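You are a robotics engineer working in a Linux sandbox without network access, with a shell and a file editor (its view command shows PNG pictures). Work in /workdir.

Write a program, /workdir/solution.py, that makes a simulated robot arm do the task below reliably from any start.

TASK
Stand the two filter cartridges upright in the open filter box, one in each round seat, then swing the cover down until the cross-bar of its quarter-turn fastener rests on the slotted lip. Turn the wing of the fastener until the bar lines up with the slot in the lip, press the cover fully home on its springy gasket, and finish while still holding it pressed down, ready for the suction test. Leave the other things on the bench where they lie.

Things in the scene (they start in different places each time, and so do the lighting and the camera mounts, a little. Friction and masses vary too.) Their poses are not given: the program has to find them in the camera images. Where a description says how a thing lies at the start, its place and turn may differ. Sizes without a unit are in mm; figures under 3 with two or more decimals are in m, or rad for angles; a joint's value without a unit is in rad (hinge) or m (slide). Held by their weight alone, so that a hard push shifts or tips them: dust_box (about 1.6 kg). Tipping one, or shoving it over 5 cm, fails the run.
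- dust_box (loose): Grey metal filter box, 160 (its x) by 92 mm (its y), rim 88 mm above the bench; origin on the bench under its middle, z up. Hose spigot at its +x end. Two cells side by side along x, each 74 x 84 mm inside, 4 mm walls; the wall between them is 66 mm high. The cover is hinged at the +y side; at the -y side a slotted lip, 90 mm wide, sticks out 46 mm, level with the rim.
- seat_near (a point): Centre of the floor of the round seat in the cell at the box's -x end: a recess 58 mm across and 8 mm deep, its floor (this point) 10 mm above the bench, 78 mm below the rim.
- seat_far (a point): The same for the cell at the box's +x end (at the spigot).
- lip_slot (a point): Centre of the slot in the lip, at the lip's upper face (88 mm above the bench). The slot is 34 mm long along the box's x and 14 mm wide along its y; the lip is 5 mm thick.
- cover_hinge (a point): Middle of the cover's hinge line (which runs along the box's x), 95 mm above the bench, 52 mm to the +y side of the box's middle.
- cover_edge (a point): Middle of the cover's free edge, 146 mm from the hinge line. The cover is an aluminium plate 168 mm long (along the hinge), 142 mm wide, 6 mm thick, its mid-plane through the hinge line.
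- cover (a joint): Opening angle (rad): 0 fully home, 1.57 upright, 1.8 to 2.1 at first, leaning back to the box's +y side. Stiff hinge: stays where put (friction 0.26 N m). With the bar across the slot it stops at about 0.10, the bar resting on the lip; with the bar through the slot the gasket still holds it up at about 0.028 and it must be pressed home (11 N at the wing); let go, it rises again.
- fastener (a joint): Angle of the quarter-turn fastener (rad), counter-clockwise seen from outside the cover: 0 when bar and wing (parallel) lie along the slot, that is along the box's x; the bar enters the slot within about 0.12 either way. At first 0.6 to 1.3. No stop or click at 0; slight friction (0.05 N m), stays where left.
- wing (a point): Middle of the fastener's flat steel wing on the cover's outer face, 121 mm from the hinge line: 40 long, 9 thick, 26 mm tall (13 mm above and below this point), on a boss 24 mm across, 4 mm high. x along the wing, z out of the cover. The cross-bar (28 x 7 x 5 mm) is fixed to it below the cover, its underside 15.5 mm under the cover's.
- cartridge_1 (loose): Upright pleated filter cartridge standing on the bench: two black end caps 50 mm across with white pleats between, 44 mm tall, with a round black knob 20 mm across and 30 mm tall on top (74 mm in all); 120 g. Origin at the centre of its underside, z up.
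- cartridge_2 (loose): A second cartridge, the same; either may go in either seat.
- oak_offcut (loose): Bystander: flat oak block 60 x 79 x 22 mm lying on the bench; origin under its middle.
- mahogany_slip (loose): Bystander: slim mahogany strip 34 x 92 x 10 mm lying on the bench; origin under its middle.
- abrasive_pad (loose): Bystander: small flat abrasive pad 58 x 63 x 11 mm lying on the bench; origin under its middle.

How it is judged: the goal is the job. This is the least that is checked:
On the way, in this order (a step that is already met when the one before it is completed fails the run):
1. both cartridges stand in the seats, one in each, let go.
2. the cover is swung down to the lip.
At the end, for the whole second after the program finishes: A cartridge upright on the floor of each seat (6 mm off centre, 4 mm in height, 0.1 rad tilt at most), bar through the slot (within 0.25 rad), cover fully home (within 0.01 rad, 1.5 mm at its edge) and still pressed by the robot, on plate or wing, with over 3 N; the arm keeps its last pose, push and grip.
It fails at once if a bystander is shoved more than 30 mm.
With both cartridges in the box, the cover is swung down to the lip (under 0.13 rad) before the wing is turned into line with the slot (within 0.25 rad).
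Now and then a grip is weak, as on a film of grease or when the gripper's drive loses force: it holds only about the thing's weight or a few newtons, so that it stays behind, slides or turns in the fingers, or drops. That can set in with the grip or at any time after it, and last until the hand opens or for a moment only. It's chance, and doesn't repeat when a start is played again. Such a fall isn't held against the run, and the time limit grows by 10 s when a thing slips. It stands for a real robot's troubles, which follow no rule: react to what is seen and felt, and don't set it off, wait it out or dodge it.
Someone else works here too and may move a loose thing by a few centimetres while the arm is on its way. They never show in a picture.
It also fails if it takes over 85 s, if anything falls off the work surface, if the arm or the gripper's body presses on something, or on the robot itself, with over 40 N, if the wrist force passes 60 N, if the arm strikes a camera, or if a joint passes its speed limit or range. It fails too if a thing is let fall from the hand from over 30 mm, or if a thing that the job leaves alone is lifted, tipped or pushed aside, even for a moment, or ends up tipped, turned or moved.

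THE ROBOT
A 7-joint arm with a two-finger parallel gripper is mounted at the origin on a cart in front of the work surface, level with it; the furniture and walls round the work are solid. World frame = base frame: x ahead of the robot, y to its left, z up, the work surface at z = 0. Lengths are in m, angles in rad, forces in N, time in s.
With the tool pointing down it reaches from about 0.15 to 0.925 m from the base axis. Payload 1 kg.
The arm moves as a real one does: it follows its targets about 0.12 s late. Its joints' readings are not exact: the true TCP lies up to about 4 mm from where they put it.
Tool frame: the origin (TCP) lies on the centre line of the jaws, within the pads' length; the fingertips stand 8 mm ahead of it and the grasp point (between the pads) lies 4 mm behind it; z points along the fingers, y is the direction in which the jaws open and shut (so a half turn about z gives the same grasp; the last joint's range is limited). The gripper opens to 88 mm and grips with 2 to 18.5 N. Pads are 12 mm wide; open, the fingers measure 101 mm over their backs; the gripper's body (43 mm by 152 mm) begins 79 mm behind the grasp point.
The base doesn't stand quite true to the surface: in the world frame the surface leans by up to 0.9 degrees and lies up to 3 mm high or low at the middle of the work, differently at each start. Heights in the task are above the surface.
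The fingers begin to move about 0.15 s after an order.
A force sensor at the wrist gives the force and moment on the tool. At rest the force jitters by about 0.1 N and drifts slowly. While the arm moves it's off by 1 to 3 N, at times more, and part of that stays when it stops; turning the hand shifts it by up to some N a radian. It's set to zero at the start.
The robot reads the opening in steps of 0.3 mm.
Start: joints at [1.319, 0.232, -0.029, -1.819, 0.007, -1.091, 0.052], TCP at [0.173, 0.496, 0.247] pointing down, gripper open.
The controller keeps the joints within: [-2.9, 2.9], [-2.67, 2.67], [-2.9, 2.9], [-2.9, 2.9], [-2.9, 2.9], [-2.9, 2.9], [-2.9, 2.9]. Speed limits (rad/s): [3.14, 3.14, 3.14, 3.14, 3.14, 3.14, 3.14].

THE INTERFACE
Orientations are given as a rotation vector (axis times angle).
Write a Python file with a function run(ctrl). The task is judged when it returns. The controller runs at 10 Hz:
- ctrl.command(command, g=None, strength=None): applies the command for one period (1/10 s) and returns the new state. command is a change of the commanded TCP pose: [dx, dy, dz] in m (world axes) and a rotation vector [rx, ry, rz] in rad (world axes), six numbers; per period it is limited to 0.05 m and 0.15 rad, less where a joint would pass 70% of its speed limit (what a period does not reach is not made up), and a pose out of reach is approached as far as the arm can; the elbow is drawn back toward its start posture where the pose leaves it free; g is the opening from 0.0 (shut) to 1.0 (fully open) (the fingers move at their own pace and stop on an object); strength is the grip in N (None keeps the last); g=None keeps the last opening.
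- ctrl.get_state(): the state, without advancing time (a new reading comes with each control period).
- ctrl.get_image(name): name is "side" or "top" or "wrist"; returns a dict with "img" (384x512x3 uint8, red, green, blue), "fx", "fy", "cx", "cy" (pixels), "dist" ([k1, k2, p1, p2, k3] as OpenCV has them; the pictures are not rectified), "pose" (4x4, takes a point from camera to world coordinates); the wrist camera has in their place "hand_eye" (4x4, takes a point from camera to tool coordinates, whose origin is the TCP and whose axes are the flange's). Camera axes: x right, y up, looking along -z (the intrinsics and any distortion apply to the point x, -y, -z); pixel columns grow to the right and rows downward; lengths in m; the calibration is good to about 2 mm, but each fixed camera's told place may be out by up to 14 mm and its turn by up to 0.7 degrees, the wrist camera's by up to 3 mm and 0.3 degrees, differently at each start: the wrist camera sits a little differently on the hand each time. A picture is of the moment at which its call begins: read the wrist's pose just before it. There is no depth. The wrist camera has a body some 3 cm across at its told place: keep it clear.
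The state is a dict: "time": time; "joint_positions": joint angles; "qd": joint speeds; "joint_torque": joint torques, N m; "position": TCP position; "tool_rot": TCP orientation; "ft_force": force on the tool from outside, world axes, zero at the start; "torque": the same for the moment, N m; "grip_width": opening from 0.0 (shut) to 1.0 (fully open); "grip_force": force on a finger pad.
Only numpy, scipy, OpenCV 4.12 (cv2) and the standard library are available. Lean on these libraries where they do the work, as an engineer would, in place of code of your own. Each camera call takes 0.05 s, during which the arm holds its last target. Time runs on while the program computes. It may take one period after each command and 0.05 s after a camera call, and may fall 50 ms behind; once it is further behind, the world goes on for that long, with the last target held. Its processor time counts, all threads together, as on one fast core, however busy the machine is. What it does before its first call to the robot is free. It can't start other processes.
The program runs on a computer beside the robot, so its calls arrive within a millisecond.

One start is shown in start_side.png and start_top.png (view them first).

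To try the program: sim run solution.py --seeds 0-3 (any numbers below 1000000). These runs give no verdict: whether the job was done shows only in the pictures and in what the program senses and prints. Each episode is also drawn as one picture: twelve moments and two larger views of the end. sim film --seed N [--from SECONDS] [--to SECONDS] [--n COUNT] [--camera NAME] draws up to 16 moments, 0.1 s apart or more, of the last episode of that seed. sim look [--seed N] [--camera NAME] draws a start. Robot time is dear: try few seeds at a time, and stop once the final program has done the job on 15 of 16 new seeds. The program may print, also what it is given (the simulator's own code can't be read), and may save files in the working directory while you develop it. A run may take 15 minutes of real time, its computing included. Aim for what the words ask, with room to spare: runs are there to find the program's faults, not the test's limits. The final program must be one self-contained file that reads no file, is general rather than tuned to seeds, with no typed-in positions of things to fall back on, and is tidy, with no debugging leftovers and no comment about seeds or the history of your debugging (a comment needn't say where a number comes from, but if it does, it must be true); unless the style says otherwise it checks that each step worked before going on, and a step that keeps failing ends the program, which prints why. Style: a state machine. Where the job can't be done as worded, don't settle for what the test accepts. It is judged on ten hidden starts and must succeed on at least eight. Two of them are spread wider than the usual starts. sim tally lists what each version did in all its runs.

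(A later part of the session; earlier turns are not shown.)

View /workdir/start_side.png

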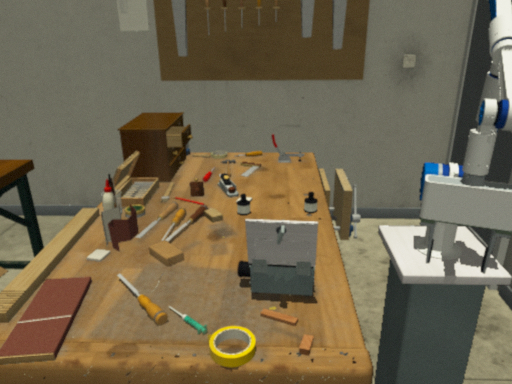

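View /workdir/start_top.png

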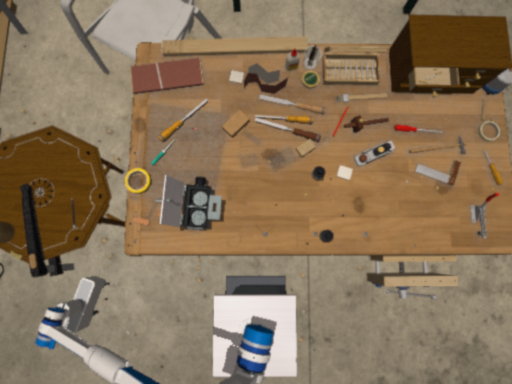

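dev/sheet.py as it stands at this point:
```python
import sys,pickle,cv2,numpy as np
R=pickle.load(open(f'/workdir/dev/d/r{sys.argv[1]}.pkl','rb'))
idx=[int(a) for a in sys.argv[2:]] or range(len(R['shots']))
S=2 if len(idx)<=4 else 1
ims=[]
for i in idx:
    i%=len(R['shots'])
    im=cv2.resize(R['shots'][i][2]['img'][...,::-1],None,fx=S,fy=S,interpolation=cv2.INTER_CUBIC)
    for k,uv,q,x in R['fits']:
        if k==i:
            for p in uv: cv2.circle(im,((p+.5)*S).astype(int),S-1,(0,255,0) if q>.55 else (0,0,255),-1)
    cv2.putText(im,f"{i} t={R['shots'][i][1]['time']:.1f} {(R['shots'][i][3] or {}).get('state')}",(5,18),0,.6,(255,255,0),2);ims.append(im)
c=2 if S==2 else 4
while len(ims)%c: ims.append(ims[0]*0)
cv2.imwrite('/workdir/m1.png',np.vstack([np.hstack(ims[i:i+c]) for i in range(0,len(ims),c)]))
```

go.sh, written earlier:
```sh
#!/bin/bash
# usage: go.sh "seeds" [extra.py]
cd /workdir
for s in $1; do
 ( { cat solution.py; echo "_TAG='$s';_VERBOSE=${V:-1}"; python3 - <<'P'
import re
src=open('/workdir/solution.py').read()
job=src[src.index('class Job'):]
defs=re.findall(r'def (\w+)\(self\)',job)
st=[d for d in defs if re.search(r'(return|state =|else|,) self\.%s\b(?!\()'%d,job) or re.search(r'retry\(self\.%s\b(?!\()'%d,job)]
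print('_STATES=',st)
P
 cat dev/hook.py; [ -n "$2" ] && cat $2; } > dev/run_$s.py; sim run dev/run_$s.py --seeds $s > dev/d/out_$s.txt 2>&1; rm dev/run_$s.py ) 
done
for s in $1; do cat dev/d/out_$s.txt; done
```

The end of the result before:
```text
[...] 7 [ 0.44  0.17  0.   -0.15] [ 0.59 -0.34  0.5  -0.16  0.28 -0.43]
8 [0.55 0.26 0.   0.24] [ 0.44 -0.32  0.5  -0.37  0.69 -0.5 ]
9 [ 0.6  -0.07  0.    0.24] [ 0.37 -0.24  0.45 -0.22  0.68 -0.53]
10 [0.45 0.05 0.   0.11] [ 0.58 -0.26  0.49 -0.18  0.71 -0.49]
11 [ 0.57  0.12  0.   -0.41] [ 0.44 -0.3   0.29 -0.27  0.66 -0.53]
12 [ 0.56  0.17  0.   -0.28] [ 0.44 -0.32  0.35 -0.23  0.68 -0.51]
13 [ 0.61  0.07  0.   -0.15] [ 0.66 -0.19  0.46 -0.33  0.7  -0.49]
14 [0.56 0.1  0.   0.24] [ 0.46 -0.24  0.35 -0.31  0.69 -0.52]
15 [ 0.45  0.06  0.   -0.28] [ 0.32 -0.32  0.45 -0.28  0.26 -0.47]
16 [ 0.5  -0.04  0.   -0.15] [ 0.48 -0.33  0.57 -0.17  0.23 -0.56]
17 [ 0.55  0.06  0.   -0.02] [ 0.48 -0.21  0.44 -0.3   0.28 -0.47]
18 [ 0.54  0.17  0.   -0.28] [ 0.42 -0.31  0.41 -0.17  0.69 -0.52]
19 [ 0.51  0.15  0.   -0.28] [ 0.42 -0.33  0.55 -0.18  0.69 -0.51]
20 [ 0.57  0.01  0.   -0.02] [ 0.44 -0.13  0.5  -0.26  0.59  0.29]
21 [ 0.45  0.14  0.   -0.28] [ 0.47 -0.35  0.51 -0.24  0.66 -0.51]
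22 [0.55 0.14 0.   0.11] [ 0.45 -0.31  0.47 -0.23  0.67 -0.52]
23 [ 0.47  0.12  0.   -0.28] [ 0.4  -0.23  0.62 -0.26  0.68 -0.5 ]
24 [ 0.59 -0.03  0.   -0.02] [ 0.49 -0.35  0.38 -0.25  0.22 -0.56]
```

```bash
cd /workdir; cat > dev/inj.py <<'E'
_I={'n':0,'done':False}
def _inject(c,cmd,g,strength):
    j=_REC.get('job')
    if j is not None and not _I['done'] and _REC['state'] in _WHERE and len(j.seats)==_LEFT and j.robot.holding():
        b=j.in_box(j.robot.position)
        if _COND(b): _I['done']=True;_I['n']=4;print('INJECT drop at',b)
    if _I['n']>0:
        _I['n']-=1;g=0.33 if _I['n']>1 else 0.0
    return cmd,g,strength
E
mk(){ { cat dev/inj.py; echo "$2"; } > dev/inj_$1.py; }
mk a "_WHERE=('carry',);_LEFT=2;_COND=lambda b:b[2]>160 and b[1]>-260"
mk b "_WHERE=('carry',);_LEFT=1;_COND=lambda b:b[2]>160 and b[1]>-150"
V=0 dev/go.sh 4 dev/inj_a.py;  V=0 dev/go.sh 5 dev/inj_b.py
```

```text
seed 4: stopped at 0.00 s: the program stopped with an error, or used up its computing time (0.0 s)
  peaks (forces smoothed over 0.04 s; joint_speed as a share of its limit): {'wrist_N': 0.0, 'joint_speed': 0.0}
  printed:
    Traceback (most recent call last):
      File "/workdir/dev/run_4.py", line 900, in <module>
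        for _n in _STATES: _wrap(_n)
                           ~~~~~^^^^
      File "/workdir/dev/run_4.py", line 892, in _wrap
        f=getattr(Job,name)
    AttributeError: type object 'Job' has no attribute 'rotation'
1 run
seed 5: stopped at 0.00 s: the program stopped with an error, or used up its computing time (0.0 s)
  peaks (forces smoothed over 0.04 s; joint_speed as a share of its limit): {'wrist_N': 0.0, 'joint_speed': 0.0}
  printed:
    Traceback (most recent call last):
      File "/workdir/dev/run_5.py", line 900, in <module>
        for _n in _STATES: _wrap(_n)
                           ~~~~~^^^^
      File "/workdir/dev/run_5.py", line 892, in _wrap
        f=getattr(Job,name)
    AttributeError: type object 'Job' has no attribute 'rotation'
1 run
```

```bash
cd /workdir; sed -i "s/job=src\[src.index('class Job'):\]/job=src[src.index('class Job:'):]/" dev/go.sh; V=0 dev/go.sh 4 dev/inj_a.py;  V=0 dev/go.sh 5 dev/inj_b.py
```

```text
seed 4: ran (11.4 s, 0.3 s of it while the program computed)
  peaks (forces smoothed over 0.04 s; joint_speed as a share of its limit): {'wrist_N': 1.62, 'joint_speed': 0.47}
  printed:
    [0.0] find_box
    [0.0] calibrate
    [5.1] approach
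    [6.8] grasp
    [10.1] carry
    Traceback (most recent call last):
      File "/workdir/dev/run_4.py", line 910, in run
        try: _run(_Ctrl(ctrl))
             ~~~~^^^^^^^^^^^^^
      File "/workdir/dev/run_4.py", line 871, in run
        Job(ctrl).run()
        ~~~~~~~~~~~~~^^
      File "/workdir/dev/run_4.py", line 541, in run
        state = state()
      File "/workdir/dev/run_4.py", line 896, in g
        return f(self,*a,**k)
      File "/workdir/dev/run_4.py", line 692, in carry
        if not robot.move(at_height(robot.p, height), at_height(over, height), over,
               ~~~~~~~~~~^^^^^^^^^^^^^^^^^^^^^^^^^^^^^^^^^^^^^^^^^^^^^^^^^^^^^^^^^^^
      File "/workdir/dev/run_4.py", line 453, in move
        self.step(np.array(p), turn(min(s, 1)), opening)
        ~~~~~~~~~^^^^^^^^^^^^^^^^^^^^^^^^^^^^^^^^^^^^^^^
      File "/workdir/dev/run_4.py", line 426, in step
        self.state = self.ctrl.command(np.r_[p - self.p, (r * self.r.inv()).as_rotvec()],
                     ~~~~~~~~~~~~~~~~~^^^^^^^^^^^^^^^^^^^^^^^^^^^^^^^^^^^^^^^^^^^^^^^^^^^
      File "/workdir/dev/run_4.py", line 886, in command
        if '_inject' in globals(): cmd,g,strength=_inject(s,cmd,g,strength)
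                                                  ~~~~~~~^^^^^^^^^^^^^^^^^^
      File "/workdir/dev/run_4.py", line 918, in _inject
        if j is not None and not _I['done'] and _REC['state'] in _WHERE and len(j.seats)==_LEFT and j.robot.holding():
                                                                                                    ^^^^^^^^^^^^^^^
    AttributeError: 'Robot' object has no attribute 'holding'
seed 4 drawn, picture: /workdir/pics/film_13_4.png
1 run
seed 5: ran (22.81 s, 0.31 s of it while the program computed)
  peaks (forces smoothed over 0.04 s; joint_speed as a share of its limit): {'wrist_N': 10.37, 'joint_speed': 0.48}
  printed:
    [0.0] find_box
    [0.0] calibrate
    [5.0] approach
    [6.8] grasp
    [9.7] carry
    [11.8] seat
    [16.6] inspect
    [16.6] approach
    [18.7] grasp
    [21.5] carry
    Traceback (most recent call last):
      File "/workdir/dev/run_5.py", line 910, in run
        try: _run(_Ctrl(ctrl))
             ~~~~^^^^^^^^^^^^^
      File "/workdir/dev/run_5.py", line 871, in run
        Job(ctrl).run()
        ~~~~~~~~~~~~~^^
      File "/workdir/dev/run_5.py", line 541, in run
        state = state()
      File "/workdir/dev/run_5.py", line 896, in g
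        return f(self,*a,**k)
      File "/workdir/dev/run_5.py", line 692, in carry
        if not robot.move(at_height(robot.p, height), at_height(over, height), over,
               ~~~~~~~~~~^^^^^^^^^^^^^^^^^^^^^^^^^^^^^^^^^^^^^^^^^^^^^^^^^^^^^^^^^^^
      File "/workdir/dev/run_5.py", line 453, in move
        self.step(np.array(p), turn(min(s, 1)), opening)
        ~~~~~~~~~^^^^^^^^^^^^^^^^^^^^^^^^^^^^^^^^^^^^^^^
      File "/workdir/dev/run_5.py", line 426, in step
        self.state = self.ctrl.command(np.r_[p - self.p, (r * self.r.inv()).as_rotvec()],
                     ~~~~~~~~~~~~~~~~~^^^^^^^^^^^^^^^^^^^^^^^^^^^^^^^^^^^^^^^^^^^^^^^^^^^
      File "/workdir/dev/run_5.py", line 886, in command
        if '_inject' in globals(): cmd,g,strength=_inject(s,cmd,g,strength)
                                                  ~~~~~~~^^^^^^^^^^^^^^^^^^
      File "/workdir/dev/run_5.py", line 918, in _inject
        if j is not None and not _I['done'] and _REC['state'] in _WHERE and len(j.seats)==_LEFT and j.robot.holding():
                                                                                                    ^^^^^^^^^^^^^^^
    AttributeError: 'Robot' object has no attribute 'holding'
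seed 5 drawn, picture: /workdir/pics/film_14_5.png
1 run
```

```bash
cd /workdir; sed -i "s/j.robot.holding()/j.holding()/" dev/inj*.py; V=0 dev/go.sh 4 dev/inj_a.py;  V=0 dev/go.sh 5 dev/inj_b.py
```

```text
seed 4: ran (85.18 s, 0.78 s of it while the program computed)
  peaks (forces smoothed over 0.04 s; joint_speed as a share of its limit): {'wrist_N': 25.44, 'joint_speed': 0.59}
  printed:
    [0.0] find_box
    [0.0] calibrate
    [5.1] approach
    [6.8] grasp
    [10.1] carry
    INJECT drop at [ 153.12 -239.94  174.  ]
    the cartridge dropped; trying again
    [11.2] recover
    [12.9] inspect
    the cartridge is not in a seat; trying again
    [12.9] survey
    [15.2] approach
    [18.5] grasp
    [21.5] carry
    [24.0] seat
    [28.8] inspect
    [28.8] approach
    [29.8] stand_up
    a cartridge had fallen over; trying again
    [41.5] approach
    [43.8] stand_up
    a cartridge had fallen over; trying again
    [55.6] approach
    [57.9] stand_up
    a cartridge had fallen over; trying again
    [69.7] approach
    [72.0] stand_up
    Stopped: a cartridge had fallen over
seed 4 drawn, picture: /workdir/pics/film_15_4.png
1 run
seed 5: ran (53.17 s, 0.72 s of it while the program computed)
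  peaks (forces smoothed over 0.04 s; joint_speed as a share of its limit): {'wrist_N': 10.37, 'joint_speed': 0.51}
  printed:
    [0.0] find_box
    [0.0] calibrate
    [5.0] approach
    [6.8] grasp
    [9.7] carry
    [11.8] seat
    [16.6] inspect
    [16.6] approach
    [18.7] grasp
    [21.5] carry
    INJECT drop at [ -13.53 -132.    174.02]
    the cartridge dropped; trying again
    [23.5] recover
    [24.9] inspect
    the cartridge stands beside its seat; trying again
    [24.9] grasp
    the cartridge is no longer where it was seen; trying again
    [25.9] recover
    [27.3] inspect
    the cartridge is not in a seat; trying again
    [27.3] survey
    [29.6] approach
    [33.1] approach
    no cartridge is to be seen; trying again
    [33.1] survey
    [36.8] approach
    [40.6] approach
    no cartridge is to be seen; trying again
    [40.6] survey
    [44.6] approach
    [47.1] approach
    no cartridge is to be seen; trying again
    [47.1] survey
    [49.6] approach
    [51.7] approach
    Stopped: no cartridge is to be seen
seed 5 drawn, picture: /workdir/pics/film_16_5.png
1 run
```

```bash
cd /workdir; python3 dev/sheet.py 4 6 7 8 9 14 15 16 17 18 19 20 21; cp m1.png m2.png; python3 dev/sheet.py 5 12 13 14 15 16 17 18 19
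```

View /workdir/m2.png

View /workdir/m1.png

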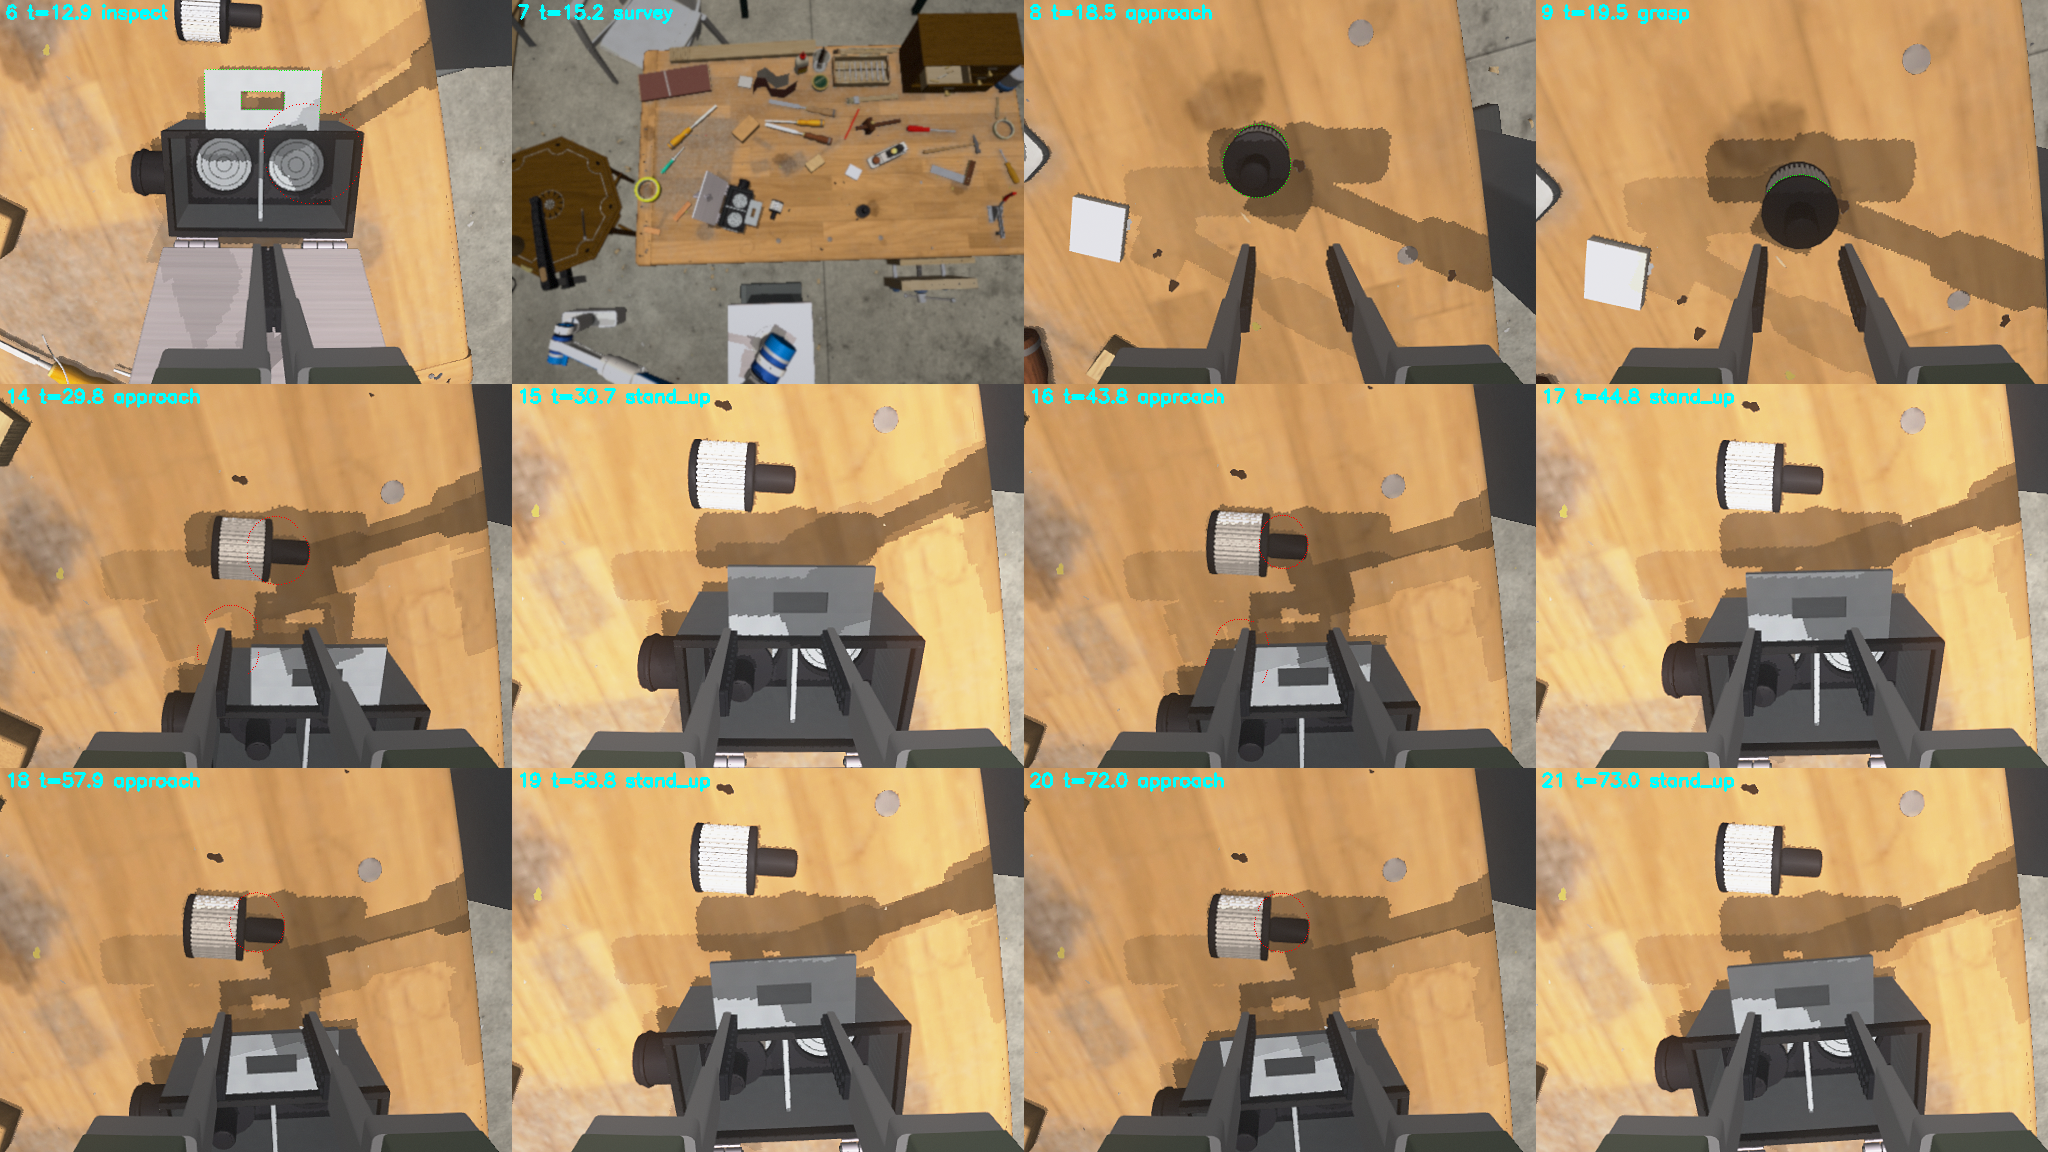

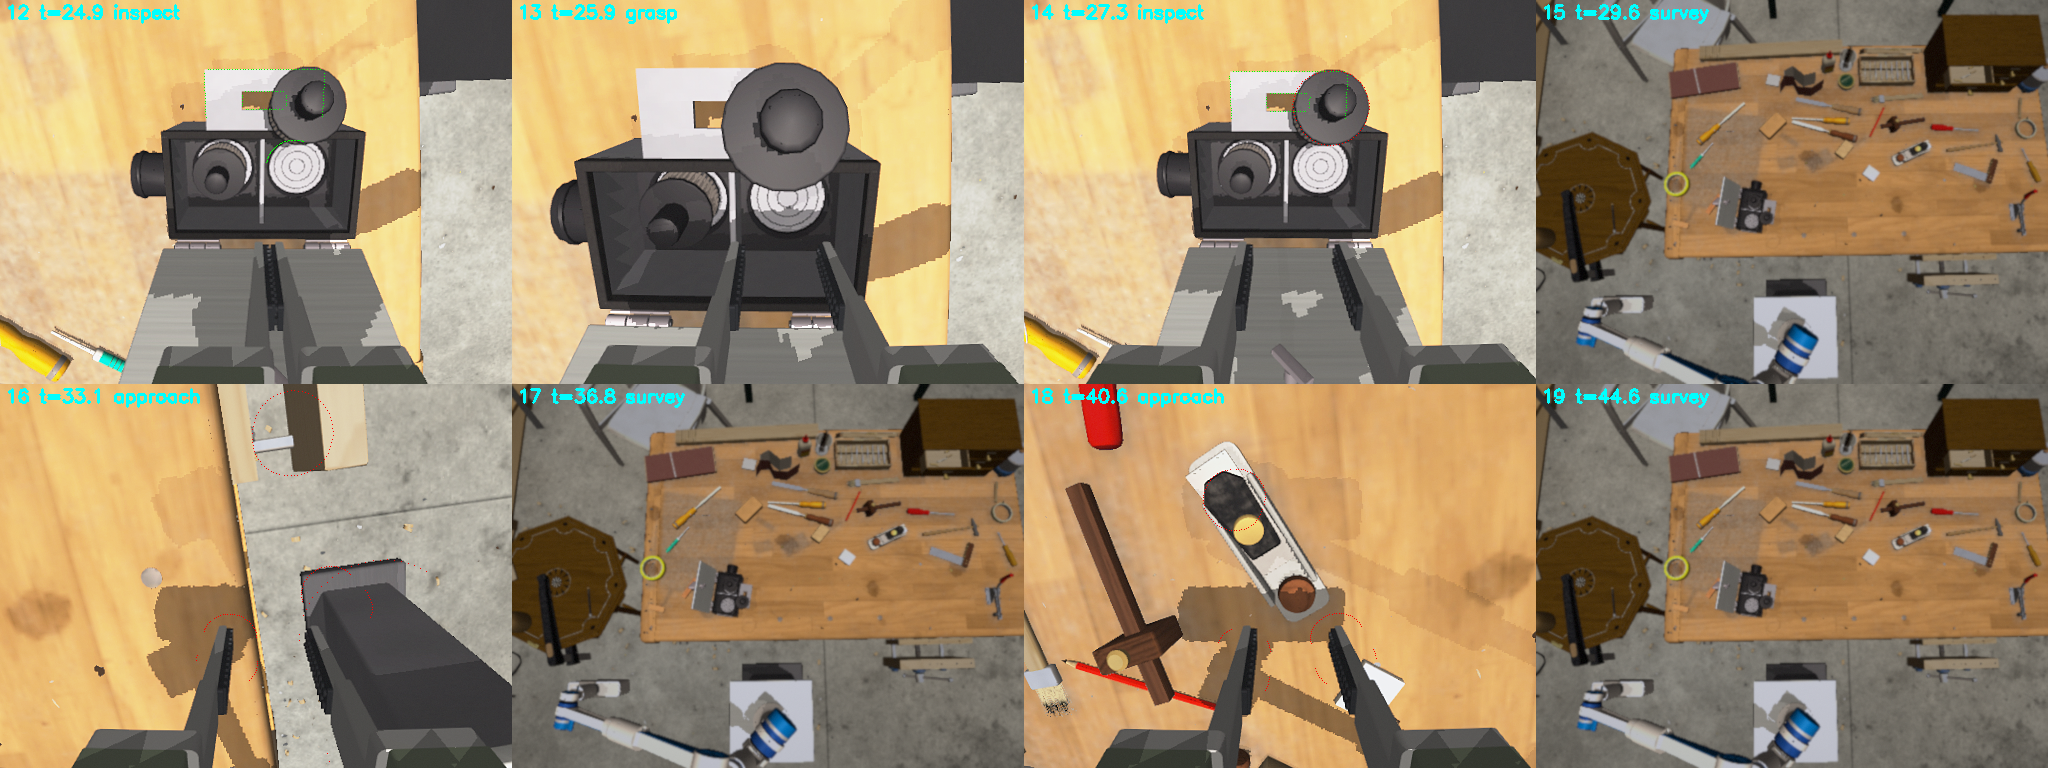

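```bash
cd /workdir; sim film --seed 4 --from 31 --to 42 --n 16 --camera side; python3 - <<'E'
import pickle,numpy as np
from scipy.spatial.transform import Rotation as Rot
np.set_printoptions(precision=2,suppress=True,linewidth=190)
R=pickle.load(open('dev/d/r4.pkl','rb'))
for c,g,s in R['log'][::2]:
    if 30.5<s['time']<42: print(f"{s['time']:.2f}",s['position']*1e3,Rot.from_rotvec(s['tool_rot']).as_matrix()[:,2],s['ft_force'],round(s['grip_width']*88,1),s['joint_positions'])
E
```

```text
picture: /workdir/pics/part_0_4.png
30.62 [505.9   48.59 150.44] [-0.  0. -1.] [ 1.08  0.84 -0.04] 39.9 [ 0.18  0.31 -0.03 -1.96  0.01 -0.87  2.01]
30.93 [505.9   48.56 150.68] [-0.  0. -1.] [ 1.33  0.86 -0.16] 39.9 [ 0.18  0.31 -0.03 -1.96  0.01 -0.87  2.01]
31.13 [505.4   47.31 150.71] [-0. -0. -1.] [1.79 1.14 0.33] 39.9 [ 0.17  0.31 -0.02 -1.96  0.01 -0.87  1.91]
31.33 [504.38  43.91 150.74] [-0. -0. -1.] [1.05 0.66 0.94] 39.9 [ 0.13  0.3   0.02 -1.97 -0.01 -0.87  1.69]
31.53 [503.18  39.63 150.83] [-0. -0. -1.] [0.92 0.73 0.76] 39.9 [ 0.09  0.29  0.07 -1.98 -0.02 -0.87  1.42]
31.73 [501.96  35.32 150.89] [-0. -0. -1.] [-0.24  1.25  0.01] 39.9 [ 0.04  0.29  0.1  -1.99 -0.04 -0.86  1.14]
31.93 [500.76  31.04 150.96] [-0. -0. -1.] [ 0.45  0.74 -0.09] 39.9 [ 0.01  0.28  0.14 -2.   -0.05 -0.86  0.86]
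32.13 [499.55  26.76 151.02] [-0. -0. -1.] [-0.02  1.26 -1.12] 39.9 [-0.03  0.27  0.17 -2.01 -0.06 -0.86  0.58]
32.33 [498.34  22.5  151.08] [-0. -0. -1.] [1.14 0.5  0.08] 39.9 [-0.06  0.27  0.2  -2.02 -0.07 -0.86  0.3 ]
32.53 [497.14  18.33 151.14] [-0. -0. -1.] [-1.09  0.53 -0.51] 39.9 [-0.09  0.26  0.23 -2.03 -0.08 -0.86  0.02]
32.73 [496.35  15.49 151.2 ] [-0.  0. -1.] [0.37 0.68 0.22] 39.9 [-0.11  0.26  0.24 -2.03 -0.08 -0.86 -0.16]
32.93 [496.54  14.41 151.49] [ 0.   -0.01 -1.  ] [-0.59 -0.15 -0.55] 39.9 [-0.1   0.26  0.23 -2.03 -0.09 -0.86 -0.24]
33.13 [495.7   11.53 151.25] [ 0.   -0.06 -1.  ] [ 0.63  0.85 -0.81] 39.9 [-0.07  0.26  0.23 -2.04 -0.15 -0.86 -0.35]
33.33 [494.43   7.27 151.17] [ 0.03 -0.13 -0.99] [ 0.38 -0.07  0.47] 39.9 [-0.04  0.25  0.23 -2.06 -0.26 -0.85 -0.51]
33.53 [493.37   3.64 151.24] [ 0.07 -0.2  -0.98] [-0.51  0.82 -0.42] 39.9 [-0.01  0.24  0.22 -2.1  -0.37 -0.82 -0.67]
33.73 [492.23  -0.64 151.34] [ 0.13 -0.25 -0.96] [0.27 0.11 0.57] 39.9 [ 0.02  0.22  0.21 -2.14 -0.48 -0.77 -0.84]
33.93 [491.12  -4.92 151.48] [ 0.2  -0.28 -0.94] [0.35 0.6  0.2 ] 39.9 [ 0.05  0.2   0.2  -2.2  -0.59 -0.7  -1.  ]
34.13 [490.02  -9.21 151.63] [ 0.28 -0.29 -0.91] [-0.18  0.13 -0.58] 39.9 [ 0.07  0.18  0.18 -2.26 -0.72 -0.62 -1.17]
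34.33 [488.93 -13.49 151.79] [ 0.35 -0.28 -0.89] [ 0.18 -0.92 -0.3 ] 39.9 [ 0.08  0.15  0.14 -2.32 -0.85 -0.52 -1.34]
34.53 [487.19 -17.47 151.73] [ 0.41 -0.25 -0.87] [ 0.14 -0.43  0.34] 39.9 [ 0.09  0.14  0.11 -2.36 -0.96 -0.43 -1.48]
34.73 [486.4  -19.33 151.7 ] [ 0.44 -0.23 -0.87] [0.33 0.03 0.07] 39.9 [ 0.1   0.13  0.07 -2.38 -1.02 -0.38 -1.56]
34.93 [486.02 -19.64 152.1 ] [ 0.44 -0.23 -0.87] [ 0.66 -0.14  0.26] 39.9 [ 0.12  0.13  0.05 -2.38 -1.02 -0.37 -1.57]
35.13 [486.29 -19.35 151.22] [ 0.44 -0.23 -0.87] [0.3  0.09 0.12] 39.9 [ 0.14  0.13  0.03 -2.38 -1.03 -0.36 -1.57]
35.33 [483.05 -15.88 135.93] [ 0.45 -0.23 -0.86] [ 0.61 -0.66 -0.49] 39.9 [ 0.19  0.17 -0.02 -2.4  -1.16 -0.33 -1.42]
35.53 [470.63 -10.53 101.61] [ 0.45 -0.23 -0.86] [ 0.59 -0.31 -0.25] 39.9 [ 0.26  0.24 -0.11 -2.44 -1.49 -0.28 -1.08]
35.73 [461.92  -6.61  80.64] [ 0.44 -0.23 -0.87] [ 0.64 -0.01 -0.36] 39.9 [ 0.25  0.28 -0.12 -2.47 -1.72 -0.27 -0.85]
35.93 [461.18  -5.59  78.05] [ 0.44 -0.23 -0.87] [ 0.73 -0.25  0.11] 39.9 [ 0.23  0.28 -0.09 -2.48 -1.75 -0.27 -0.82]
36.13 [460.86  -5.76  78.23] [ 0.44 -0.23 -0.87] [0.55 0.06 0.29] 39.9 [ 0.2   0.28 -0.07 -2.48 -1.75 -0.28 -0.82]
36.33 [459.8   -6.06  78.69] [ 0.44 -0.23 -0.87] [0.68 0.1  0.19] 39.9 [ 0.18  0.27 -0.04 -2.49 -1.75 -0.29 -0.82]
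36.53 [460.13  -6.13  78.66] [ 0.44 -0.23 -0.87] [0.34 0.11 0.55] 39.9 [ 0.16  0.27 -0.02 -2.49 -1.75 -0.3  -0.82]
36.73 [464.05  -8.85  69.28] [ 0.44 -0.23 -0.87] [ 1.06 -0.49  0.06] 39.9 [ 0.11  0.29  0.01 -2.49 -1.85 -0.31 -0.74]
36.93 [471.22 -12.89  54.19] [ 0.44 -0.23 -0.87] [ 0.69 -0.16 -0.19] 39.9 [ 0.04  0.34  0.07 -2.48 -1.97 -0.33 -0.64]
37.13 [478.88 -16.8   39.24] [ 0.44 -0.23 -0.87] [ 0.52 -0.53 -0.28] 39.9 [-0.04  0.38  0.13 -2.48 -2.05 -0.36 -0.58]
37.33 [485.45 -22.77  32.46] [ 0.45 -0.24 -0.86] [-4.59 -1.43 15.17] 39.9 [-0.1   0.4   0.19 -2.48 -2.09 -0.39 -0.56]
37.53 [480.32 -19.17  43.63] [ 0.44 -0.23 -0.87] [ 0.77 -0.12 -0.  ] 39.9 [-0.11  0.36  0.21 -2.49 -2.   -0.38 -0.64]
37.73 [469.25 -13.75  62.12] [ 0.44 -0.24 -0.87] [1.32 0.43 0.43] 39.9 [-0.09  0.3   0.22 -2.51 -1.86 -0.37 -0.74]
37.93 [461.07  -8.11  77.46] [ 0.44 -0.23 -0.86] [ 0.35 -0.18  0.24] 39.9 [-0.06  0.25  0.22 -2.52 -1.74 -0.36 -0.84]
38.13 [459.76  -6.88  78.59] [ 0.44 -0.23 -0.87] [ 0.59 -0.36  0.18] 39.9 [-0.06  0.25  0.23 -2.52 -1.73 -0.36 -0.85]
38.33 [459.35  -6.44  81.82] [ 0.44 -0.23 -0.87] [ 0.65 -0.38 -0.41] 39.9 [-0.05  0.24  0.22 -2.52 -1.67 -0.36 -0.9 ]
38.53 [467.43 -10.5  103.11] [ 0.44 -0.23 -0.87] [-0.34  0.08  0.39] 39.9 [-0.04  0.19  0.22 -2.48 -1.47 -0.35 -1.12]
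38.73 [479.54 -16.05 134.3 ] [ 0.44 -0.23 -0.87] [ 0.66 -0.11  0.16] 39.9 [-0.04  0.14  0.22 -2.44 -1.19 -0.37 -1.39]
38.93 [485.33 -17.03 149.41] [ 0.44 -0.23 -0.87] [ 0.72 -0.4   0.16] 39.9 [-0.03  0.11  0.21 -2.41 -1.07 -0.38 -1.52]
39.13 [485.6  -18.54 151.56] [ 0.44 -0.23 -0.87] [ 0.52 -0.06  0.11] 39.9 [-0.01  0.11  0.18 -2.4  -1.05 -0.38 -1.55]
39.33 [485.95 -18.7  151.82] [ 0.44 -0.23 -0.87] [ 0.63 -0.12  0.15] 39.9 [ 0.02  0.12  0.16 -2.39 -1.04 -0.38 -1.55]
39.53 [486.05 -19.14 152.33] [ 0.42 -0.25 -0.87] [ 0.64 -0.47  0.4 ] 34.3 [ 0.05  0.13  0.14 -2.37 -0.98 -0.42 -1.5 ]
39.73 [486.48 -19.29 153.96] [ 0.36 -0.28 -0.89] [ 0.84  0.12 -0.24] 33.9 [ 0.09  0.14  0.12 -2.32 -0.85 -0.5  -1.38]
39.93 [486.83 -19.07 155.77] [ 0.29 -0.29 -0.91] [0.14 0.39 0.15] 33.9 [ 0.11  0.17  0.11 -2.26 -0.71 -0.6  -1.24]
40.13 [486.82 -19.06 157.5 ] [ 0.21 -0.29 -0.93] [ 0.18 -0.39 -0.26] 33.9 [ 0.13  0.19  0.08 -2.2  -0.57 -0.68 -1.09]
40.33 [486.8  -19.06 159.23] [ 0.14 -0.26 -0.96] [ 0.08 -0.27  0.68] 33.9 [ 0.13  0.21  0.05 -2.14 -0.44 -0.75 -0.95]
40.53 [486.87 -17.97 160.99] [ 0.08 -0.21 -0.97] [ 0.15  0.07 -0.4 ] 33.9 [ 0.13  0.23  0.02 -2.08 -0.31 -0.8  -0.81]
40.73 [486.92 -17.84 162.77] [ 0.03 -0.14 -0.99] [ 0.44  0.26 -0.63] 33.9 [ 0.12  0.25 -0.01 -2.04 -0.19 -0.85 -0.66]
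40.93 [487.09 -18.09 164.57] [ 0.01 -0.07 -1.  ] [-0.1   0.38 -0.24] 33.9 [ 0.1   0.26 -0.04 -2.01 -0.08 -0.87 -0.52]
41.13 [487.19 -18.46 165.86] [ 0.   -0.02 -1.  ] [-0.22  0.85 -0.5 ] 33.9 [ 0.08  0.26 -0.06 -1.99 -0.   -0.89 -0.42]
41.33 [487.03 -18.79 166.18] [ 0. -0. -1.] [ 0.29  0.59 -0.07] 33.9 [ 0.08  0.26 -0.06 -1.99  0.02 -0.89 -0.39]
41.53 [486.91 -19.64 166.16] [ 0. -0. -1.] [0.02 0.38 0.04] 33.9 [ 0.08  0.26 -0.06 -1.99  0.02 -0.89 -0.39]
41.73 [487.09 -19.62 166.33] [ 0.  0. -1.] [-0.21  1.15  0.05] 33.9 [ 0.08  0.26 -0.07 -1.99  0.02 -0.89 -0.35]
41.93 [487.78 -17.56 166.36] [ 0.  0. -1.] [-0.24  0.08  0.28] 33.9 [ 0.1   0.27 -0.09 -1.98  0.03 -0.89 -0.19]
```

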